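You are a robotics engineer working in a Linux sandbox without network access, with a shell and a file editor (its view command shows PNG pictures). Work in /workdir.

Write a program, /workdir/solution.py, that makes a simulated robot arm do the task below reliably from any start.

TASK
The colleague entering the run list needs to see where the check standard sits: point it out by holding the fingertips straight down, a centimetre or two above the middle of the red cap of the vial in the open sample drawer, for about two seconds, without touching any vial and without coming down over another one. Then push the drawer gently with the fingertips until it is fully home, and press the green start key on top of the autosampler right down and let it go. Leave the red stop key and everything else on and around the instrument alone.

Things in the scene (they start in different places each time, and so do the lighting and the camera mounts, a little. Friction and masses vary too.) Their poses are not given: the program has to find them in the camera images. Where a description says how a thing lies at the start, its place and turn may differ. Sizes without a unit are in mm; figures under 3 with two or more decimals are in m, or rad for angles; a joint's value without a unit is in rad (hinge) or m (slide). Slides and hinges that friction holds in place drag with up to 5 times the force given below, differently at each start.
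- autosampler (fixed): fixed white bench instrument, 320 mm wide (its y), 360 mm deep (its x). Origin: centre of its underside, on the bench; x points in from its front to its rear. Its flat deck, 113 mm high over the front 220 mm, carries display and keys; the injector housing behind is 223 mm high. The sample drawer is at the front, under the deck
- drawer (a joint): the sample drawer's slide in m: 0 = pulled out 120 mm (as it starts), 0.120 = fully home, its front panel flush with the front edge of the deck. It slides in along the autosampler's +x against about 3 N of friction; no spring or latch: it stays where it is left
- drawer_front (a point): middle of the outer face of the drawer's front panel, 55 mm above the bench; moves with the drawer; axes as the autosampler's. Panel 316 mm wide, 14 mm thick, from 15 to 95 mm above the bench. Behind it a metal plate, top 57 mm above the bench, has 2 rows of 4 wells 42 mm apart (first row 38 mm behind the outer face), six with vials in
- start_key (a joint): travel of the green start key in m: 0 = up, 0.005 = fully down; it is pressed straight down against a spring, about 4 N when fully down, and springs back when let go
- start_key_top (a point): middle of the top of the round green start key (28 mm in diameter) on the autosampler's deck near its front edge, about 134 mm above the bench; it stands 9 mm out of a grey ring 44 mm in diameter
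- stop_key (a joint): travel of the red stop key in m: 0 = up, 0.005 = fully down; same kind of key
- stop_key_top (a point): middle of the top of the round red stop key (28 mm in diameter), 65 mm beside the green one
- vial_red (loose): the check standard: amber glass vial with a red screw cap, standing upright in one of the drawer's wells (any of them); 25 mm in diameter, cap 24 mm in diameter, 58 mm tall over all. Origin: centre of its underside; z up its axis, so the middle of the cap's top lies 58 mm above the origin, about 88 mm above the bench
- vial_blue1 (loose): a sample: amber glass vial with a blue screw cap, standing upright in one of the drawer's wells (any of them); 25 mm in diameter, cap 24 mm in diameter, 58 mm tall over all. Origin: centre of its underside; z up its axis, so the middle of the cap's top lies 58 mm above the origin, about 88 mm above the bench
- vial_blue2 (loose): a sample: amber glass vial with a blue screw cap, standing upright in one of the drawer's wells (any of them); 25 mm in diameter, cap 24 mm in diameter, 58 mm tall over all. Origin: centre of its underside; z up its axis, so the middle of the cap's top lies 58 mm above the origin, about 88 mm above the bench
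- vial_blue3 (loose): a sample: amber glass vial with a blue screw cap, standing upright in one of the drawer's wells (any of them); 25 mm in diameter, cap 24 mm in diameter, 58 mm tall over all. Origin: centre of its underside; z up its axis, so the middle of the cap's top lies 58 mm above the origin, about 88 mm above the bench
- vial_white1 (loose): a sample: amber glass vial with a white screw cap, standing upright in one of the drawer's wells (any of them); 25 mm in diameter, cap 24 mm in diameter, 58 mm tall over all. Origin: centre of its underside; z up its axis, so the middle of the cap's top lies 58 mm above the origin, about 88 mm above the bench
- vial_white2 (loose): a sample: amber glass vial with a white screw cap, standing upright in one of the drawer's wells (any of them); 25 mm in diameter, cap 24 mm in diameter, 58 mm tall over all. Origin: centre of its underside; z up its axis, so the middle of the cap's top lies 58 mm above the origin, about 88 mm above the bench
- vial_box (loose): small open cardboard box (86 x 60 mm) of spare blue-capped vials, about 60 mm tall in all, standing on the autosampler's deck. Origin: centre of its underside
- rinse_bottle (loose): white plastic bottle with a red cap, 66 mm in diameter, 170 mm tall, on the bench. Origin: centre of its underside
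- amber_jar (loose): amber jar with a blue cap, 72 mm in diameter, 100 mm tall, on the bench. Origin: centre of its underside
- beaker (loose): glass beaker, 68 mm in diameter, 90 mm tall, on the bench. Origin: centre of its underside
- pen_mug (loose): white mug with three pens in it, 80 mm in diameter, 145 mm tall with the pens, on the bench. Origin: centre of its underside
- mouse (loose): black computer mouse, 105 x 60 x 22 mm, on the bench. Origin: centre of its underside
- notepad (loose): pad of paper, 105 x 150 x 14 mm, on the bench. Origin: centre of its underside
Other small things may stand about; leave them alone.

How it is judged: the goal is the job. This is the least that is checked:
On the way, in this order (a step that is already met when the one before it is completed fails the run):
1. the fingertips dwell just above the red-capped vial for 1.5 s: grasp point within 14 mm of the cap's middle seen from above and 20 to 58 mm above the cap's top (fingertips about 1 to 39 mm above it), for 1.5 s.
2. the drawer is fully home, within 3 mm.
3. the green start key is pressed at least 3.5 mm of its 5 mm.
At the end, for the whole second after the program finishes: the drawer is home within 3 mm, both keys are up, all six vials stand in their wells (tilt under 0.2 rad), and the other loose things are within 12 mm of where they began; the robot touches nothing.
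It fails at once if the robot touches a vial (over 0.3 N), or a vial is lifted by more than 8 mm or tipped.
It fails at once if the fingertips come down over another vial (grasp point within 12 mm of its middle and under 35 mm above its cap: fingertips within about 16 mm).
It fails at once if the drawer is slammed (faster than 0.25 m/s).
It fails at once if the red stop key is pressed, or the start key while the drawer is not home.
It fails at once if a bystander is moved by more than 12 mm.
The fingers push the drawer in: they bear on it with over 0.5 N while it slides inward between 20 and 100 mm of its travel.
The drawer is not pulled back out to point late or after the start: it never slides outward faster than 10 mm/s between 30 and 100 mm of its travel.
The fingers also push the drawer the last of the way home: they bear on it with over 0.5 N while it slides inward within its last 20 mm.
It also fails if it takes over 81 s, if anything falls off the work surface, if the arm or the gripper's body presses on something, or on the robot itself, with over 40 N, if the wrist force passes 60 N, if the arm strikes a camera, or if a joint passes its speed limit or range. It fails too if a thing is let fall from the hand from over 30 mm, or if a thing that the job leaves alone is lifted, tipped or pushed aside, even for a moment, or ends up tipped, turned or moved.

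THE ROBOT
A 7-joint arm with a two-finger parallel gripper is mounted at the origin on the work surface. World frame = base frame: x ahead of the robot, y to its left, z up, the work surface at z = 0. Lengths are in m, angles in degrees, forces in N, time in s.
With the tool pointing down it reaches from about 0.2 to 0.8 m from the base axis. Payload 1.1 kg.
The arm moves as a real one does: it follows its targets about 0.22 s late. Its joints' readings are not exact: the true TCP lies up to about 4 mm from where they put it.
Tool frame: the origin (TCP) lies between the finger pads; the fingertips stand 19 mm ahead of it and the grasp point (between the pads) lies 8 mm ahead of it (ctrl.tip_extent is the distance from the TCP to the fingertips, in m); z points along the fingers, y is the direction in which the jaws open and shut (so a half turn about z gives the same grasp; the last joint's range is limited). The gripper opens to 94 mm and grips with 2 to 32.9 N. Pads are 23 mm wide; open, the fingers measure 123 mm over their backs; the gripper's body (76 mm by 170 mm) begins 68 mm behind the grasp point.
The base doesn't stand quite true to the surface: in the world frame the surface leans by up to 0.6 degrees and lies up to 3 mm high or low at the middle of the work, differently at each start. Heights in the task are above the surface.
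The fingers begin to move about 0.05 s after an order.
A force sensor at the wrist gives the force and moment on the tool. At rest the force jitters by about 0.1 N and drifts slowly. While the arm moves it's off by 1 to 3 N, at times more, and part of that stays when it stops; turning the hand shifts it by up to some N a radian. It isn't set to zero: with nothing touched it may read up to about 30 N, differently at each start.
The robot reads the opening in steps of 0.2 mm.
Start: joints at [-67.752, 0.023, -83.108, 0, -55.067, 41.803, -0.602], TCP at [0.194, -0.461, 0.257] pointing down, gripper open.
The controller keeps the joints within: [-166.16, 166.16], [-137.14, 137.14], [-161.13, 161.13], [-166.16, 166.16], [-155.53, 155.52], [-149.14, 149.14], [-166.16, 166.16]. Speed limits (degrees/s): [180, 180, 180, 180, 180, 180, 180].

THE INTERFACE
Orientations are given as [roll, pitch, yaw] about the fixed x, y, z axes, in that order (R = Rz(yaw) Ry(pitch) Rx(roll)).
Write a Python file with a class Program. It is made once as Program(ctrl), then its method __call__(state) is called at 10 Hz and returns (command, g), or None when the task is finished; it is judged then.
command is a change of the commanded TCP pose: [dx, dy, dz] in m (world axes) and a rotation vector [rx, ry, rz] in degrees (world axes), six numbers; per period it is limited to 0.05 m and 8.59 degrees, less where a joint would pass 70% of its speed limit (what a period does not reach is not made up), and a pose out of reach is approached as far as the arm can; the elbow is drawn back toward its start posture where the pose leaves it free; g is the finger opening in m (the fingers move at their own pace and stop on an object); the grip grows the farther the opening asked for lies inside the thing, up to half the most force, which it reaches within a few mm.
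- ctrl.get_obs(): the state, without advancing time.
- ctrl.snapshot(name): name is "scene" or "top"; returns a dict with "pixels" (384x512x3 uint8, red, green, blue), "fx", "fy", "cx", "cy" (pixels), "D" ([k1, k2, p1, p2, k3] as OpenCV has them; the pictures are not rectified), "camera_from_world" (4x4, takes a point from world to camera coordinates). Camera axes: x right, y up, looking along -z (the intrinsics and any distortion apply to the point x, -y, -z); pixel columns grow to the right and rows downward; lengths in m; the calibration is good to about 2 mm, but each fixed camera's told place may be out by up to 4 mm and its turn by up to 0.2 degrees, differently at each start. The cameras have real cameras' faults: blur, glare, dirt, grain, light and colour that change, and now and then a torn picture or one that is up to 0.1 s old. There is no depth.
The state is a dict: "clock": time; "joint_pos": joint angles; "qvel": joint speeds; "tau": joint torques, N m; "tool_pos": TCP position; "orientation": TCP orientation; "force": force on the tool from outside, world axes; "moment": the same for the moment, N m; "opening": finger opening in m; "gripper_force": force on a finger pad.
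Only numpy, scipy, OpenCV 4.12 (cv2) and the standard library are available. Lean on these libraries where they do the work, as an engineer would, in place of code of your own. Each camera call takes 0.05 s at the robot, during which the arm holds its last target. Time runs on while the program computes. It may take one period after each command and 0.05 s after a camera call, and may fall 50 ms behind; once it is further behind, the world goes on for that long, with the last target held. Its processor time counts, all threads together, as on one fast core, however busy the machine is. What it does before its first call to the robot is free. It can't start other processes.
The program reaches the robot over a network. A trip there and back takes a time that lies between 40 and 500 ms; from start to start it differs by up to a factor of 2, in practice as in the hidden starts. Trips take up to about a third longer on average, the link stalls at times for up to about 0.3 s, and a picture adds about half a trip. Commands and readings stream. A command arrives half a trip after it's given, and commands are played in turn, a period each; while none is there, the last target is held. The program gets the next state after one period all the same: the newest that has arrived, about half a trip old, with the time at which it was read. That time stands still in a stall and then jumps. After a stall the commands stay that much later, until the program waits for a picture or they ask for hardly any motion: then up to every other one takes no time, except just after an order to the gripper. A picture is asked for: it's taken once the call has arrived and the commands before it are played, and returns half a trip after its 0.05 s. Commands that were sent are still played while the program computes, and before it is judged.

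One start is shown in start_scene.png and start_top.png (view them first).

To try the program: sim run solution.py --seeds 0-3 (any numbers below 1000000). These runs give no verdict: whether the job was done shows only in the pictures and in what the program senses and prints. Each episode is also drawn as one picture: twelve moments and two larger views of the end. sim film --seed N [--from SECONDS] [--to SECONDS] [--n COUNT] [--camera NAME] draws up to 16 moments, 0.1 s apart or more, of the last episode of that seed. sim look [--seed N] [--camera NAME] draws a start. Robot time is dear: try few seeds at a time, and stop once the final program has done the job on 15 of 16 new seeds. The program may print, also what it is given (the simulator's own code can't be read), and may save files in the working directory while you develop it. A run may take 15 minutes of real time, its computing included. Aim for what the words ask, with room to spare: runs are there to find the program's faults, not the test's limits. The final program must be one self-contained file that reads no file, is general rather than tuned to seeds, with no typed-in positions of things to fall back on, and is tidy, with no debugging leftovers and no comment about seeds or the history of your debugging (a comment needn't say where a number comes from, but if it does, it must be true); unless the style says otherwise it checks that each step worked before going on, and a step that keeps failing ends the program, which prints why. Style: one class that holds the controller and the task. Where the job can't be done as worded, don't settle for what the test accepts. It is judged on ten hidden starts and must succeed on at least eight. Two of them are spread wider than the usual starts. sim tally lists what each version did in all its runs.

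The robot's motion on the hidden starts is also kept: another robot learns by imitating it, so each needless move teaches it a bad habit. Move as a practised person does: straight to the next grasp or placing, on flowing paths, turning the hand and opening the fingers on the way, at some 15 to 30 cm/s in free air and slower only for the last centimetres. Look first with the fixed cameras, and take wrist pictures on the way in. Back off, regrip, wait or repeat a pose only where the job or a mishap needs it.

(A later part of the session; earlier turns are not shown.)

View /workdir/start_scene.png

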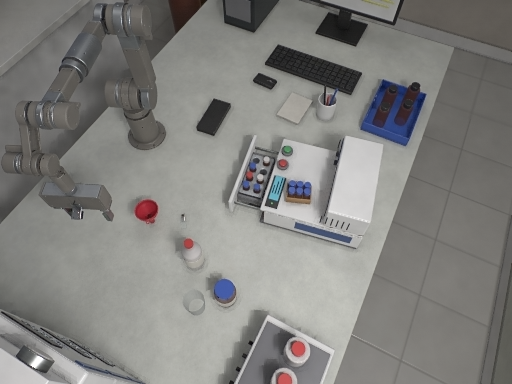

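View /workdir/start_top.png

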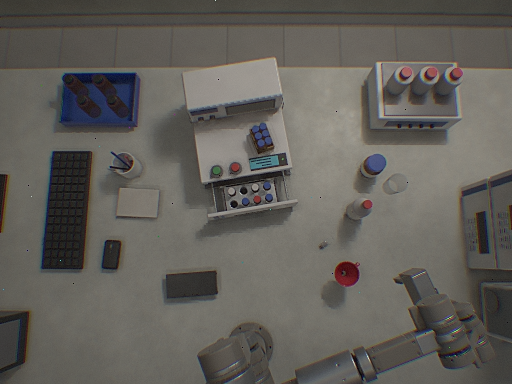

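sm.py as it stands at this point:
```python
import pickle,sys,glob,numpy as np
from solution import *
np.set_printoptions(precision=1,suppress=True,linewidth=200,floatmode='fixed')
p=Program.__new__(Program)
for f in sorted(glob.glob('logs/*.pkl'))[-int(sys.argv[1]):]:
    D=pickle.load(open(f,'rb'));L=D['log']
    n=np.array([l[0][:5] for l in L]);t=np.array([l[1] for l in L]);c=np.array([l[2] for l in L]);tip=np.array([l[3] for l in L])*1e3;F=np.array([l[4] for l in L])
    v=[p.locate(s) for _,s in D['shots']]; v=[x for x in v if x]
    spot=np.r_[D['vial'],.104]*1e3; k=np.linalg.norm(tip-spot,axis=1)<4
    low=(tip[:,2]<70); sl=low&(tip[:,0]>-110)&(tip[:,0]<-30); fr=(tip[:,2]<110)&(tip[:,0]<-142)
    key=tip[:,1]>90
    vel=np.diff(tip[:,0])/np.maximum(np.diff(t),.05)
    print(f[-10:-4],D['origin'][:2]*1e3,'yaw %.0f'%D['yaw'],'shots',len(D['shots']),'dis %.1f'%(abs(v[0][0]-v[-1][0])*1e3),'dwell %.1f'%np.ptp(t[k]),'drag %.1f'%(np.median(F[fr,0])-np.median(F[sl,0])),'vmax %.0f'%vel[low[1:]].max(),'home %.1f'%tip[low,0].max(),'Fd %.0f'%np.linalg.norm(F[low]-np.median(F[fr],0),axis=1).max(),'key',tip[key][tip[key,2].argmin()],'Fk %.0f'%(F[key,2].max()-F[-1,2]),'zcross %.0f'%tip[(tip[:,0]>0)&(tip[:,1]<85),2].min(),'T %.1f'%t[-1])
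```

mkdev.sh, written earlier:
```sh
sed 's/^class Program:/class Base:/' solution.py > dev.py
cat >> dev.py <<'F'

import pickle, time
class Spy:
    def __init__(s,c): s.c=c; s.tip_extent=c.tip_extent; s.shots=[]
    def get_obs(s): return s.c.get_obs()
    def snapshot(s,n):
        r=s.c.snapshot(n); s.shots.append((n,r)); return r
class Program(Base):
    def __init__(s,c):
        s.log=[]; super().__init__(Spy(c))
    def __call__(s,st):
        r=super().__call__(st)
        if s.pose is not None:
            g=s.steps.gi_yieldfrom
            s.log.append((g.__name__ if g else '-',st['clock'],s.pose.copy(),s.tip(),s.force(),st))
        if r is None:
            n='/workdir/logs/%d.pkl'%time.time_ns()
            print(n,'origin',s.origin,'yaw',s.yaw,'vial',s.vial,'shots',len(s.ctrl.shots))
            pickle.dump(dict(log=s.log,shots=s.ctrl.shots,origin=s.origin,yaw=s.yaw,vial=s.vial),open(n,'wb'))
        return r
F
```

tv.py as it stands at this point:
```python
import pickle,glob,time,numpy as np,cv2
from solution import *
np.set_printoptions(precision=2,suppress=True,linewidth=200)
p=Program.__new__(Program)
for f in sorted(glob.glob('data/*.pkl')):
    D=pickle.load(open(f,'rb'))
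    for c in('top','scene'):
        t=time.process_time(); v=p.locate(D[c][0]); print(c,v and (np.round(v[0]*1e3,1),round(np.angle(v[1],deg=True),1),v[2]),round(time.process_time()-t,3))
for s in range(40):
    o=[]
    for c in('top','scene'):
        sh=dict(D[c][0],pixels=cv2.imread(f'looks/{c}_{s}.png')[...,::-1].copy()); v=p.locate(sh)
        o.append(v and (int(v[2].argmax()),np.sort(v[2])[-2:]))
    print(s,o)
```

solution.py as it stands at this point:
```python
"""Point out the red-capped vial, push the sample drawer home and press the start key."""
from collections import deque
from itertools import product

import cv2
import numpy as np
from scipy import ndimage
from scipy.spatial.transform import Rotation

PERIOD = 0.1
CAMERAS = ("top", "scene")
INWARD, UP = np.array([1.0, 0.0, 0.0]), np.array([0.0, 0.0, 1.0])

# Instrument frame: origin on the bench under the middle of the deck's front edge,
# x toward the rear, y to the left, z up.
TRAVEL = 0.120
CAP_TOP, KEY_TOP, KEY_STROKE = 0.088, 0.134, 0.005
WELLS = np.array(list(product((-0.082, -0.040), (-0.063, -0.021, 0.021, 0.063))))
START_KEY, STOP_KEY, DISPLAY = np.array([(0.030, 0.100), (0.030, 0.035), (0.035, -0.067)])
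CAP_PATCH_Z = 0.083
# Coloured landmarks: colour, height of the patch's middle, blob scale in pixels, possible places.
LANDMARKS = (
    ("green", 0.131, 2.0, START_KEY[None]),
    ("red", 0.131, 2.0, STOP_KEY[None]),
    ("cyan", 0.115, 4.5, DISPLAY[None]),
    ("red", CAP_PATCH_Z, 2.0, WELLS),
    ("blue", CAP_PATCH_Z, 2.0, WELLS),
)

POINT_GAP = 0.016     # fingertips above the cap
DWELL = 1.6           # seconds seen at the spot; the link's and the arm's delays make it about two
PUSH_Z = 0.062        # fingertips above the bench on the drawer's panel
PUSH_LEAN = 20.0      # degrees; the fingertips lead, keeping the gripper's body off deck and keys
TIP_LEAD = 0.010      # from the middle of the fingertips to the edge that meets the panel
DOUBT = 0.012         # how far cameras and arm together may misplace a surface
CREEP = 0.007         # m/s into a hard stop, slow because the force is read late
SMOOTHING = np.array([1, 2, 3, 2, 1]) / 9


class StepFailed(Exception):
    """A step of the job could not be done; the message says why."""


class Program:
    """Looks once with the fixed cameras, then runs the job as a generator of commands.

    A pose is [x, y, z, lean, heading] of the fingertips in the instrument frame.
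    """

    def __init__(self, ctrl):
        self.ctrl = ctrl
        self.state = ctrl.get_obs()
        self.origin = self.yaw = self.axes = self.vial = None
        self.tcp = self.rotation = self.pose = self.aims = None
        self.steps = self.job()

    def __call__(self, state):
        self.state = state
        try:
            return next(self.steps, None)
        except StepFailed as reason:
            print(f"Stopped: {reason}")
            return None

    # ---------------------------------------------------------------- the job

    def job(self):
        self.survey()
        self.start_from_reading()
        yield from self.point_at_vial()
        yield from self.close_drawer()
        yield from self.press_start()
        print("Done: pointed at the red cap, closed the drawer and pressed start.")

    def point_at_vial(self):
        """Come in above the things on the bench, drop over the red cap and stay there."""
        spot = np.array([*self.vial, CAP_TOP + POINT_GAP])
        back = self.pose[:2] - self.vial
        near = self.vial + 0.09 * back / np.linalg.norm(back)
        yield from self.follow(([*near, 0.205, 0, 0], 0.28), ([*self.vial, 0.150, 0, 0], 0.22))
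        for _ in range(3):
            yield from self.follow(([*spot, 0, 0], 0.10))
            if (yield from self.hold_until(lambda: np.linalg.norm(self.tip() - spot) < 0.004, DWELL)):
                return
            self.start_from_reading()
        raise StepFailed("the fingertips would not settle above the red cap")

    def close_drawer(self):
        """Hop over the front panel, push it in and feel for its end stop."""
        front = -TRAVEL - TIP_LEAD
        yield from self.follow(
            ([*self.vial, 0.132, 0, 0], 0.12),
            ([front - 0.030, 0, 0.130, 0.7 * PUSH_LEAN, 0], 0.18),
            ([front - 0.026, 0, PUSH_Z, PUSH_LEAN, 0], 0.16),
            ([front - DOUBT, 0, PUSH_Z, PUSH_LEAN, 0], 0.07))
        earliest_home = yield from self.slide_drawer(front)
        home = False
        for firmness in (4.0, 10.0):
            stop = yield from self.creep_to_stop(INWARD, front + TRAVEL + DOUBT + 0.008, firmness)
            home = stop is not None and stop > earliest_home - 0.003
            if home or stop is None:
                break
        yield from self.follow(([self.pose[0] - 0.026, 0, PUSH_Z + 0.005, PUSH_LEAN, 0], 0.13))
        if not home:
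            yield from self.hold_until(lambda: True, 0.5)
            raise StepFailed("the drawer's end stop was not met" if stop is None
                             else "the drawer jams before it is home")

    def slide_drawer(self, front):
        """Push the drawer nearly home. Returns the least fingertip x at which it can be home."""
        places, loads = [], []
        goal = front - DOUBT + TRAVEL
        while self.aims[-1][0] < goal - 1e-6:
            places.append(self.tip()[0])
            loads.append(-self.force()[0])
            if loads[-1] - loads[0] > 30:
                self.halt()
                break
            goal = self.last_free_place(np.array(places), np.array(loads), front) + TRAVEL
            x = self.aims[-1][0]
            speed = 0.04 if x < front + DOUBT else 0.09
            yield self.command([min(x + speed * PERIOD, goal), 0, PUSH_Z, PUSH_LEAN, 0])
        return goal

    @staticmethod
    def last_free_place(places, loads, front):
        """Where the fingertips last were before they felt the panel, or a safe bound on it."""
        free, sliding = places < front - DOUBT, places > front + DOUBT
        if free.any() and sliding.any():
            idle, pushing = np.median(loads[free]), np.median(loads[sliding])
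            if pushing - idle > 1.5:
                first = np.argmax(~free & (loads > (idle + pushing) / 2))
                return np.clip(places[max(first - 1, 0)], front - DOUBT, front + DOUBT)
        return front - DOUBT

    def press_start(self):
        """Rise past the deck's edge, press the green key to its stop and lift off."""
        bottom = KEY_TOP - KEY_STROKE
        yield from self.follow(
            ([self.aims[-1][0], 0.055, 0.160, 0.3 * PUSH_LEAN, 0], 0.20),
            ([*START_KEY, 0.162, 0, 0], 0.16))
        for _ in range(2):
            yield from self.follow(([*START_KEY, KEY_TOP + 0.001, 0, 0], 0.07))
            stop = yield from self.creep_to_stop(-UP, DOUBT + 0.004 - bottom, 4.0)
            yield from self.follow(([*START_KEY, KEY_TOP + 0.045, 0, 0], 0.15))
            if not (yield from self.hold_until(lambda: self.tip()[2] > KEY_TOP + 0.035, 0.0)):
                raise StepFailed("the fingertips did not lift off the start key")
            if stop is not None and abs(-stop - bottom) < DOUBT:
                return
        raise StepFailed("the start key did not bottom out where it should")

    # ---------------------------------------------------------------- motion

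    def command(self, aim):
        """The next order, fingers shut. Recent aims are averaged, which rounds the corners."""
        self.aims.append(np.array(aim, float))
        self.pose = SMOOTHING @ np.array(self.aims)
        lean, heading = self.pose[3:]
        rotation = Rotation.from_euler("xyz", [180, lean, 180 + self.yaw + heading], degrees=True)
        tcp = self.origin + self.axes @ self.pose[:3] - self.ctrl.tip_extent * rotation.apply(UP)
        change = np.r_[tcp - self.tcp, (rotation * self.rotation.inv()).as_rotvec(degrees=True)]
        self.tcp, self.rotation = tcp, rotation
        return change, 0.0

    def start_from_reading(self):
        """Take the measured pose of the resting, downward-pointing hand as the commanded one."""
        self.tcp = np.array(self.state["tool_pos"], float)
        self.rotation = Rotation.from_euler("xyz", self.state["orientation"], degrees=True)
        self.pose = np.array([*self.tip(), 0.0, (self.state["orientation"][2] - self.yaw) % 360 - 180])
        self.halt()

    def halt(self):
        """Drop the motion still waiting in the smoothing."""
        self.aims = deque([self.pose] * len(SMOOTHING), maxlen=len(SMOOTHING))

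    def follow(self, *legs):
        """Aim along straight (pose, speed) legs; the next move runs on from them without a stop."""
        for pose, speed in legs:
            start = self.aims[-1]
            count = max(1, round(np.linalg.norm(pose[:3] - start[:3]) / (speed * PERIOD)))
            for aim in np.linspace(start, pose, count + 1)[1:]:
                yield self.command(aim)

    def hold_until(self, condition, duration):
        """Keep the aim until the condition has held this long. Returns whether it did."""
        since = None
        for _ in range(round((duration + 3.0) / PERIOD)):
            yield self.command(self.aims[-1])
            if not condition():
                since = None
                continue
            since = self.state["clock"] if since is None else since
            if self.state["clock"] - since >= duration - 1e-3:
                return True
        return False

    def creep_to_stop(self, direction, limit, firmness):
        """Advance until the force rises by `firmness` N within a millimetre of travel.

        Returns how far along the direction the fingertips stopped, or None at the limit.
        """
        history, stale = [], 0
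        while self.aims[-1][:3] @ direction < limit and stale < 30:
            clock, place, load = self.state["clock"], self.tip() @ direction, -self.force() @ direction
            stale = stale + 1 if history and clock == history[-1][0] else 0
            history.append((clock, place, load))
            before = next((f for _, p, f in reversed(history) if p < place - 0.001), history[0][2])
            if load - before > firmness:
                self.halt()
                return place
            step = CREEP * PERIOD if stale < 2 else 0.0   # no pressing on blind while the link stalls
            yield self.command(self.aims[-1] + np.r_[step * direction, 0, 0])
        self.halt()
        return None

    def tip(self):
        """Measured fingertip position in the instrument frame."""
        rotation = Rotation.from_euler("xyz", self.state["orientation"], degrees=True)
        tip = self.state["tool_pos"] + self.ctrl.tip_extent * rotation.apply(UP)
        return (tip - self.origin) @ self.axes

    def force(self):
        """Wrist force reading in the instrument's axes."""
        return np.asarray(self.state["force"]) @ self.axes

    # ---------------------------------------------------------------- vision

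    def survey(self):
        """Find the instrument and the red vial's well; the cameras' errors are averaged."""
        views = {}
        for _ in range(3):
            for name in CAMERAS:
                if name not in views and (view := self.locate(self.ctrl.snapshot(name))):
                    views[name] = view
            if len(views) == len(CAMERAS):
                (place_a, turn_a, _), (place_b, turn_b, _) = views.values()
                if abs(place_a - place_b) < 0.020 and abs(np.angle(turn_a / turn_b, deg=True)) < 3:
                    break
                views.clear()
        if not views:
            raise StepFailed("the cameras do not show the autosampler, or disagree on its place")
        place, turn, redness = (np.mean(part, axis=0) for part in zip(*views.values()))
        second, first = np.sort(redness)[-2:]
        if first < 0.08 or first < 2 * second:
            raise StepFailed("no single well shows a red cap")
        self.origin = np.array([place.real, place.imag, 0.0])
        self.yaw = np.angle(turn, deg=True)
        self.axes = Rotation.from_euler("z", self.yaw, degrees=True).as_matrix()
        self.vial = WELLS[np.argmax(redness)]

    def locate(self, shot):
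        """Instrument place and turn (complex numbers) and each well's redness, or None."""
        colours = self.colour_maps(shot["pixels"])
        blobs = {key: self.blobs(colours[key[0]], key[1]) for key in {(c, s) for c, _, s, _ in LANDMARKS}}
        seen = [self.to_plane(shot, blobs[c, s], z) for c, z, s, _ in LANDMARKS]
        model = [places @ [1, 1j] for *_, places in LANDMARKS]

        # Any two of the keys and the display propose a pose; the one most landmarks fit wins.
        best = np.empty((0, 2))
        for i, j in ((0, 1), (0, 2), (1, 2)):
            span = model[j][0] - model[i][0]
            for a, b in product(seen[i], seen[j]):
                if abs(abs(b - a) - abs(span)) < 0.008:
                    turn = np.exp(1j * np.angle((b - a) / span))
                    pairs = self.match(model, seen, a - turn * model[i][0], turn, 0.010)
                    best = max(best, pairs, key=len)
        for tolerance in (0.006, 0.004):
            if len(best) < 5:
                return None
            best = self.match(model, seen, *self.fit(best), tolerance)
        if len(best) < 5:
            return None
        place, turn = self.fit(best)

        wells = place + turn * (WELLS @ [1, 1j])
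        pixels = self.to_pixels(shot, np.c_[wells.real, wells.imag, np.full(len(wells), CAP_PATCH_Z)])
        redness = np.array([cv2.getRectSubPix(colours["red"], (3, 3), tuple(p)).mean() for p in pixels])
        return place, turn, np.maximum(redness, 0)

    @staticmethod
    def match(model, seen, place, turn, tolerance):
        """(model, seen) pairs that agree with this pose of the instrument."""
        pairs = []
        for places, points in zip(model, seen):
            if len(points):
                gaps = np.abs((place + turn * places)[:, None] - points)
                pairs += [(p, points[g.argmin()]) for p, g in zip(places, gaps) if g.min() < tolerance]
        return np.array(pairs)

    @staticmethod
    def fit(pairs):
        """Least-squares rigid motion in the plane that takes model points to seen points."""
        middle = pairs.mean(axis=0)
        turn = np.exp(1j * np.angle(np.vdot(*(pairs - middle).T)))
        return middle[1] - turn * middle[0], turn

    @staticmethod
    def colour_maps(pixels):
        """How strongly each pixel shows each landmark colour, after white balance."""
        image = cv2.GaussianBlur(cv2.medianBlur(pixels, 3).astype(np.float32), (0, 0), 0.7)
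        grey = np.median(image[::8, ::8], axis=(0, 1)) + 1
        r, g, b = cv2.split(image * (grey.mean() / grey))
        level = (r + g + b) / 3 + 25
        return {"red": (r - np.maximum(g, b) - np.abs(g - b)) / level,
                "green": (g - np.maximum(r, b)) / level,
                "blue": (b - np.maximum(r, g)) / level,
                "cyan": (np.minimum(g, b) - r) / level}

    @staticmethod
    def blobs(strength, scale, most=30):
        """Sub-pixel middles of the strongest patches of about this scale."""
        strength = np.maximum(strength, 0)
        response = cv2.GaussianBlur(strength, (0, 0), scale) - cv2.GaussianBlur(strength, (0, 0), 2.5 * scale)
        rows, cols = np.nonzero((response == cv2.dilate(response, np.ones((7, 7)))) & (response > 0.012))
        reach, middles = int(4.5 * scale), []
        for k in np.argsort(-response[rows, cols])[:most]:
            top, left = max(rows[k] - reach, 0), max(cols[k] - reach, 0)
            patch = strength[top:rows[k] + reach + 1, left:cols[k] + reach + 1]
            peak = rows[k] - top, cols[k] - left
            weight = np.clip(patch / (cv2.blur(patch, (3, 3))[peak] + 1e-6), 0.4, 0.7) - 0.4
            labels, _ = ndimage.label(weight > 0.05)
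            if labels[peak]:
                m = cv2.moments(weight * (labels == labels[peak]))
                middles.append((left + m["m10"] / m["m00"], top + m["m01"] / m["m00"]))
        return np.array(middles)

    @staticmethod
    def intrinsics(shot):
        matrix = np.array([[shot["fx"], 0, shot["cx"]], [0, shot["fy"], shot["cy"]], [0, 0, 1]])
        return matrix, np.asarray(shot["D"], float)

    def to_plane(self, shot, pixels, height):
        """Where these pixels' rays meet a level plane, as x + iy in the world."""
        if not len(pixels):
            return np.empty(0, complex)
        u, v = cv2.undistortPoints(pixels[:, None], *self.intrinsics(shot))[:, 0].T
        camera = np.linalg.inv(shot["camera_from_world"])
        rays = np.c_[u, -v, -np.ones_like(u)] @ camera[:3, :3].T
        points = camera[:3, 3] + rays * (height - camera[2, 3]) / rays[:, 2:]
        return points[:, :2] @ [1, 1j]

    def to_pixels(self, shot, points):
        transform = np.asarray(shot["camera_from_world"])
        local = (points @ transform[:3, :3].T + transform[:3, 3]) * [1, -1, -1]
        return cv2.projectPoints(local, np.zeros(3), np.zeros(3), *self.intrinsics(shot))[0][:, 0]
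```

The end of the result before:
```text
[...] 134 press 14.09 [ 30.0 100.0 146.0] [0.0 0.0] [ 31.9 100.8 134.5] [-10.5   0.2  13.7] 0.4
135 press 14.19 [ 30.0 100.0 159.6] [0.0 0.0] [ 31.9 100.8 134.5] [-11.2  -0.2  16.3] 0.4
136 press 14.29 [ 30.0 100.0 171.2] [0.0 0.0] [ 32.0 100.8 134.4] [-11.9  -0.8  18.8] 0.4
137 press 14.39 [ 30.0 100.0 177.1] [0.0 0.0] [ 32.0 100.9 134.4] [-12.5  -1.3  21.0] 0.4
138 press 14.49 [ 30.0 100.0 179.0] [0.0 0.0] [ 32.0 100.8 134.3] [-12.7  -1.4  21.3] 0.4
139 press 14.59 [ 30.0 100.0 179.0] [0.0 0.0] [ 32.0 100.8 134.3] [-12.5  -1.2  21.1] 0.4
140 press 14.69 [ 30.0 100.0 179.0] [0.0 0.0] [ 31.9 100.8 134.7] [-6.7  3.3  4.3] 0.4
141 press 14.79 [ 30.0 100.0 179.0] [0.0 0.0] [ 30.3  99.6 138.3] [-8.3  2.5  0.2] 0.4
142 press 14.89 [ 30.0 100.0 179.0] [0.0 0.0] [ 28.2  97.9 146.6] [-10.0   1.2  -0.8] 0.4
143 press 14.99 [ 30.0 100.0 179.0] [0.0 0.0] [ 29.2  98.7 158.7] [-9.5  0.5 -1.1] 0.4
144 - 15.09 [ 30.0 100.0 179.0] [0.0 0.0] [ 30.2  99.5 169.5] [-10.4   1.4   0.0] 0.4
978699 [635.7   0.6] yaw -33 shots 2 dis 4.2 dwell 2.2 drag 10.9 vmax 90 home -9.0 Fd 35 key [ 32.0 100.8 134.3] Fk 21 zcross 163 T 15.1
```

```bash
cd /workdir; python3 - <<'E'
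s=open('solution.py').read()
s=s.replace('''CREEP = 0.007         # m/s into a hard stop, slow because the force is read late
''','''DRAWER_CREEP, KEY_CREEP = 0.0045, 0.007   # m/s into a hard stop, slow because the force is read late
''')
s=s.replace("for firmness in (4.0, 10.0):","for firmness in (3.5, 10.0):")
s=s.replace("self.creep_to_stop(INWARD, front + TRAVEL + DOUBT + 0.008, firmness)","self.creep_to_stop(INWARD, DRAWER_CREEP, limit, firmness)")
s=s.replace("        home = False\n","        limit = front + TRAVEL + DOUBT + 0.010\n")
s=s.replace("self.creep_to_stop(-UP, DOUBT + 0.004 - bottom, 4.0)","self.creep_to_stop(-UP, KEY_CREEP, DOUBT + 0.006 - bottom, 4.0)")
s=s.replace("direction, limit, firmness):","direction, speed, limit, firmness):").replace("step = CREEP *","step = speed *")
s=s.replace("POINT_GAP = 0.016","POINT_GAP = 0.017")
open('solution.py','w').write(s)
E
sed -i 's/,.104\]/,CAP_TOP+POINT_GAP]/' sm.py; sh mkdev.sh; for s in 3 19 25 32 39; do sim run dev.py --seeds $s; done; python3 sm.py 5
```

```text
seed 3: ran (16.51 s)
  peaks (forces smoothed over 0.04 s; joint_speed as a share of its limit): {'wrist_N': 29.84, 'joint_speed': 0.24}
  printed:
    Done: pointed at the red cap, closed the drawer and pressed start.
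    /workdir/logs/1799223645222397881.pkl origin [ 0.56006807 -0.12388881  0.        ] yaw -20.498407693082505 vial [-0.082 -0.063] shots 2
seed 3 drawn, picture: /workdir/pics/film_11_3.png
1 run
seed 19: ran (16.58 s)
  peaks (forces smoothed over 0.04 s; joint_speed as a share of its limit): {'wrist_N': 28.83, 'joint_speed': 0.26}
  printed:
    Done: pointed at the red cap, closed the drawer and pressed start.
    /workdir/logs/1799223664243727378.pkl origin [0.57602242 0.15055371 0.        ] yaw 12.695823985130616 vial [-0.04  -0.021] shots 2
seed 19 drawn, picture: /workdir/pics/film_12_19.png
1 run
seed 25: ran (15.27 s)
  peaks (forces smoothed over 0.04 s; joint_speed as a share of its limit): {'wrist_N': 26.21, 'joint_speed': 0.31}
  printed:
    Done: pointed at the red cap, closed the drawer and pressed start.
    /workdir/logs/1799223681090360221.pkl origin [ 0.52928346 -0.17847721  0.        ] yaw -14.64546867473286 vial [-0.082  0.021] shots 2
seed 25 drawn, picture: /workdir/pics/film_13_25.png
1 run
seed 32: ran (16.0 s)
  peaks (forces smoothed over 0.04 s; joint_speed as a share of its limit): {'wrist_N': 18.58, 'joint_speed': 0.25}
  printed:
    Done: pointed at the red cap, closed the drawer and pressed start.
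    /workdir/logs/1799223698800417543.pkl origin [0.54078206 0.08654422 0.        ] yaw 6.706639877816261 vial [-0.04   0.063] shots 2
seed 32 drawn, picture: /workdir/pics/film_14_32.png
1 run
seed 39: ran (15.38 s, 0.07 s of it while the program computed)
  peaks (forces smoothed over 0.04 s; joint_speed as a share of its limit): {'wrist_N': 16.54, 'joint_speed': 0.3}
  printed:
    Done: pointed at the red cap, closed the drawer and pressed start.
    /workdir/logs/1799223716623546793.pkl origin [0.59026629 0.03364922 0.        ] yaw 1.788736468803386 vial [-0.082 -0.021] shots 4
seed 39 drawn, picture: /workdir/pics/film_15_39.png
1 run
397881 [ 560.1 -123.9] yaw -20 shots 2 dis 0.8 dwell 2.2 drag 12.9 vmax 91 home -11.2 Fd 30 key [ 31.3  99.9 129.8] Fk 15 zcross 162 T 15.0
727378 [576.0 150.6] yaw 13 shots 2 dis 10.0 dwell 2.2 drag 10.4 vmax 91 home -9.7 Fd 29 key [ 32.1  99.8 133.0] Fk 13 zcross 162 T 15.1
360221 [ 529.3 -178.5] yaw -15 shots 2 dis 6.0 dwell 2.1 drag 10.8 vmax 90 home -9.2 Fd 26 key [ 31.5  99.8 131.2] Fk 12 zcross 163 T 13.8
417543 [540.8  86.5] yaw 7 shots 2 dis 10.0 dwell 2.1 drag 5.7 vmax 91 home -8.7 Fd 19 key [ 32.2  99.8 132.8] Fk 14 zcross 162 T 14.5
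546793 [590.3  33.6] yaw 2 shots 4 dis 0.0 dwell 2.1 drag 4.4 vmax 91 home -15.3 Fd 16 key [ 32.3  99.6 134.4] Fk 12 zcross 163 T 13.9
```

```bash
cd /workdir; cat > d.py <<'E'
import pickle,glob,cv2
from solution import *
np.set_printoptions(precision=1,suppress=True,linewidth=200)
p=Program.__new__(Program)
D=pickle.load(open(sorted(glob.glob('logs/*.pkl'))[-1],'rb'))
o=D['origin'][0]+1j*D['origin'][1];T=np.exp(1j*np.radians(D['yaw']))
ims=[]
for n,s in D['shots']:
    if n!='top':continue
    m=p.colour_maps(s['pixels'])
    for c,z,sc,pl in LANDMARKS:
        for most in (30,300):
            q=(p.to_plane(s,p.blobs(m[c],sc,most),z)-o)/T
            k=np.abs(q[:,None]-pl@[1,1j]).min(1)<.015
            print(c,most,len(q),np.nonzero(k)[0],q[k]*1e3)
    sl=np.s_[130:240,170:330]
    ims.append(np.hstack([s['pixels'][sl][...,::-1]]+[cv2.cvtColor(np.clip(m[k][sl]*900,0,255).astype('u1'),cv2.COLOR_GRAY2BGR) for k in m]))
cv2.imwrite('z.png',cv2.resize(np.vstack(ims),None,fx=2,fy=2))
E
python3 d.py; sim film --seed 19 --from 4.6 --to 12.6 --n 4 --camera scene
```

View /workdir/z.png

```text
green 30 4 [0] [25.7+98.j]
green 300 4 [0] [25.7+98.j]
red 30 30 [8] [26.8+33.1j]
red 300 133 [8] [26.8+33.1j]
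cyan 30 30 [0] [31.1-73.2j]
cyan 300 63 [0] [31.1-73.2j]
red 30 30 [] []
red 300 133 [30] [-87.5-24.3j]
blue 30 30 [] []
blue 300 221 [ 65  73  91 130] [-44.3+60.5j -44.4-65.8j -87.2+18.7j -91.9+65.9j]
green 30 3 [0] [25.7+97.7j]
green 300 3 [0] [25.7+97.7j]
red 30 30 [8] [26.9+32.9j]
red 300 134 [8] [26.9+32.9j]
cyan 30 30 [0] [31.-73.1j]
cyan 300 62 [0] [31.-73.1j]
red 30 30 [] []
red 300 134 [31] [-87.1-24.1j]
blue 30 30 [] []
blue 300 221 [ 64  66  87 128] [-44.4+60.8j -44.3-65.5j -87.7+18.8j -91.9+65.9j]
green 30 2 [0] [25.8+97.9j]
green 300 2 [0] [25.8+97.9j]
red 30 30 [8] [26.9+33.j]
red 300 139 [8] [26.9+33.j]
cyan 30 30 [0] [31.-72.8j]
cyan 300 65 [0] [31.-72.8j]
red 30 30 [29] [-87.5-23.9j]
red 300 139 [29] [-87.5-23.9j]
blue 30 30 [] []
blue 300 220 [ 62  70  88 126] [-44.4+60.5j -44.5-65.6j -87.5+18.6j -91.9+66.3j]
picture: /workdir/pics/part_0_19.png
```

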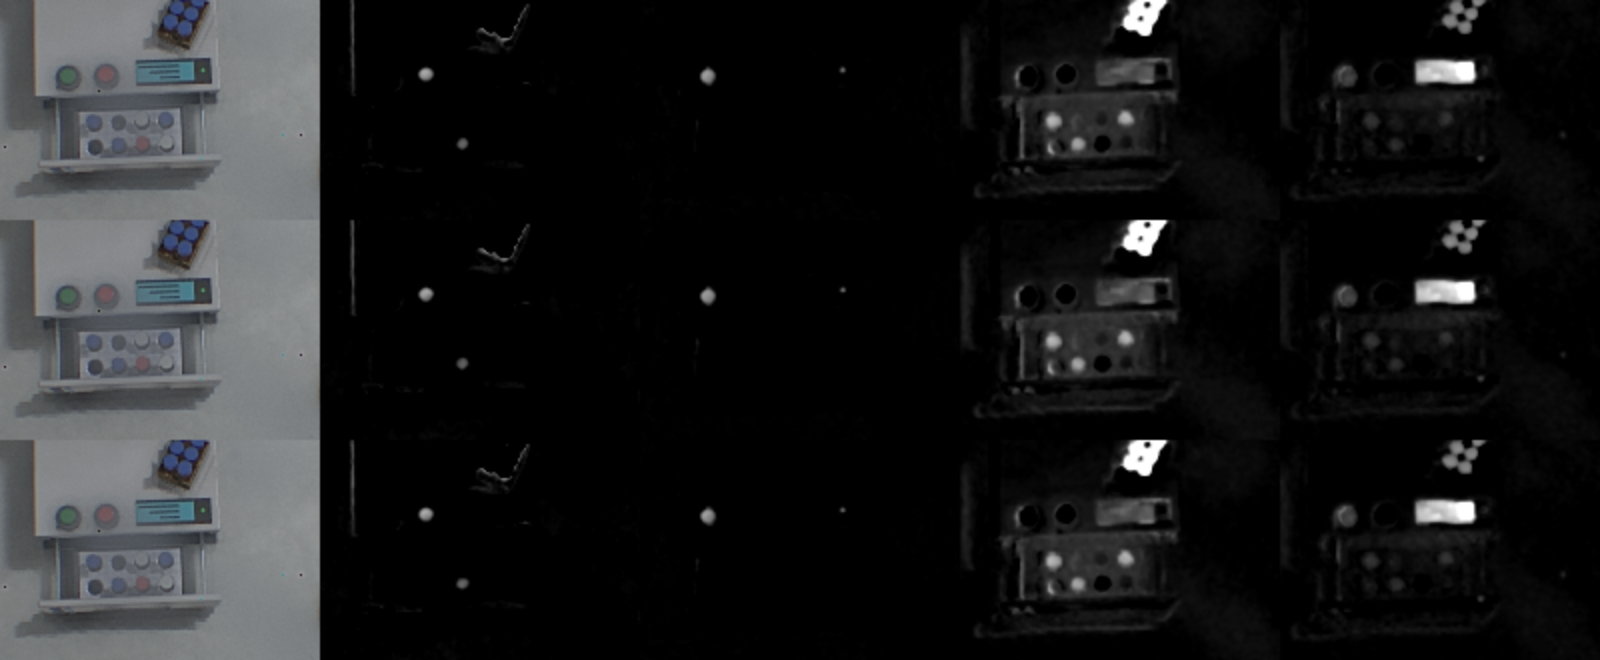

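```bash
cd /workdir; python3 - <<'E'
s=open('solution.py').read()
s=s.replace("most=30","most=120").replace("POINT_GAP = 0.017","POINT_GAP = 0.018")
old=s[s.index("            for a, b in product(seen[i]"):s.index("        for tolerance in")]
s=s.replace(old,'''            spans = seen[j] - seen[i][:, None]
            for a, b in np.argwhere(np.abs(np.abs(spans) - abs(span)) < 0.008):
                turn = np.exp(1j * np.angle(spans[a, b] / span))
                pairs = self.match(model, seen, seen[i][a] - turn * model[i][0], turn, 0.010)
                best = max(best, pairs, key=len)
''')
open('solution.py','w').write(s)
E
cat > tv.py <<'E'
import pickle,glob,time,numpy as np,cv2
from solution import *
p=Program.__new__(Program); rng=np.random.default_rng(0)
D=pickle.load(open(sorted(glob.glob('data/*.pkl'))[2],'rb'))
res={};ts=[]
for s in range(40):
    w=[]
    for c in('top','scene'):
        px=cv2.imread(f'looks/{c}_{s}.png')[...,::-1].copy()
        t=time.process_time();v=p.locate(dict(D[c][0],pixels=px));ts.append(time.process_time()-t)
        if not v: print('miss',s,c);continue
        w.append(v[2].argmax())
        for n,q in dict(haze=px*.5+100,noise=px+rng.normal(0,10,px.shape),blur=cv2.GaussianBlur(px,(0,0),1.5),dark=px*.4+rng.normal(0,3,px.shape),bright=px*1.4).items():
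            u=p.locate(dict(D[c][0],pixels=np.clip(q,0,255).astype('u1')))
            r='none' if not u else 'ok' if abs(u[0]-v[0])<.003 and u[2].argmax()==w[-1] else 'BAD%.0f'%(abs(u[0]-v[0])*1e3)
            res[n,c,r]=res.get((n,c,r),0)+1
    if len(set(w))!=1: print('differ',s)
print(sorted(res.items()),np.mean(ts),max(ts))
E
python3 tv.py
```

View /workdir/pics/part_0_19.png

```text
[(('blur', 'scene', 'none'), 4), (('blur', 'scene', 'ok'), 36), (('blur', 'top', 'ok'), 40), (('bright', 'scene', 'BAD4'), 1), (('bright', 'scene', 'BAD8'), 1), (('bright', 'scene', 'none'), 2), (('bright', 'scene', 'ok'), 36), (('bright', 'top', 'ok'), 40), (('dark', 'scene', 'none'), 1), (('dark', 'scene', 'ok'), 39), (('dark', 'top', 'ok'), 40), (('haze', 'scene', 'BAD3'), 1), (('haze', 'scene', 'ok'), 39), (('haze', 'top', 'ok'), 40), (('noise', 'scene', 'none'), 2), (('noise', 'scene', 'ok'), 38), (('noise', 'top', 'BAD1'), 1), (('noise', 'top', 'ok'), 39)] 0.11212192688750022 0.19390177200000025
```

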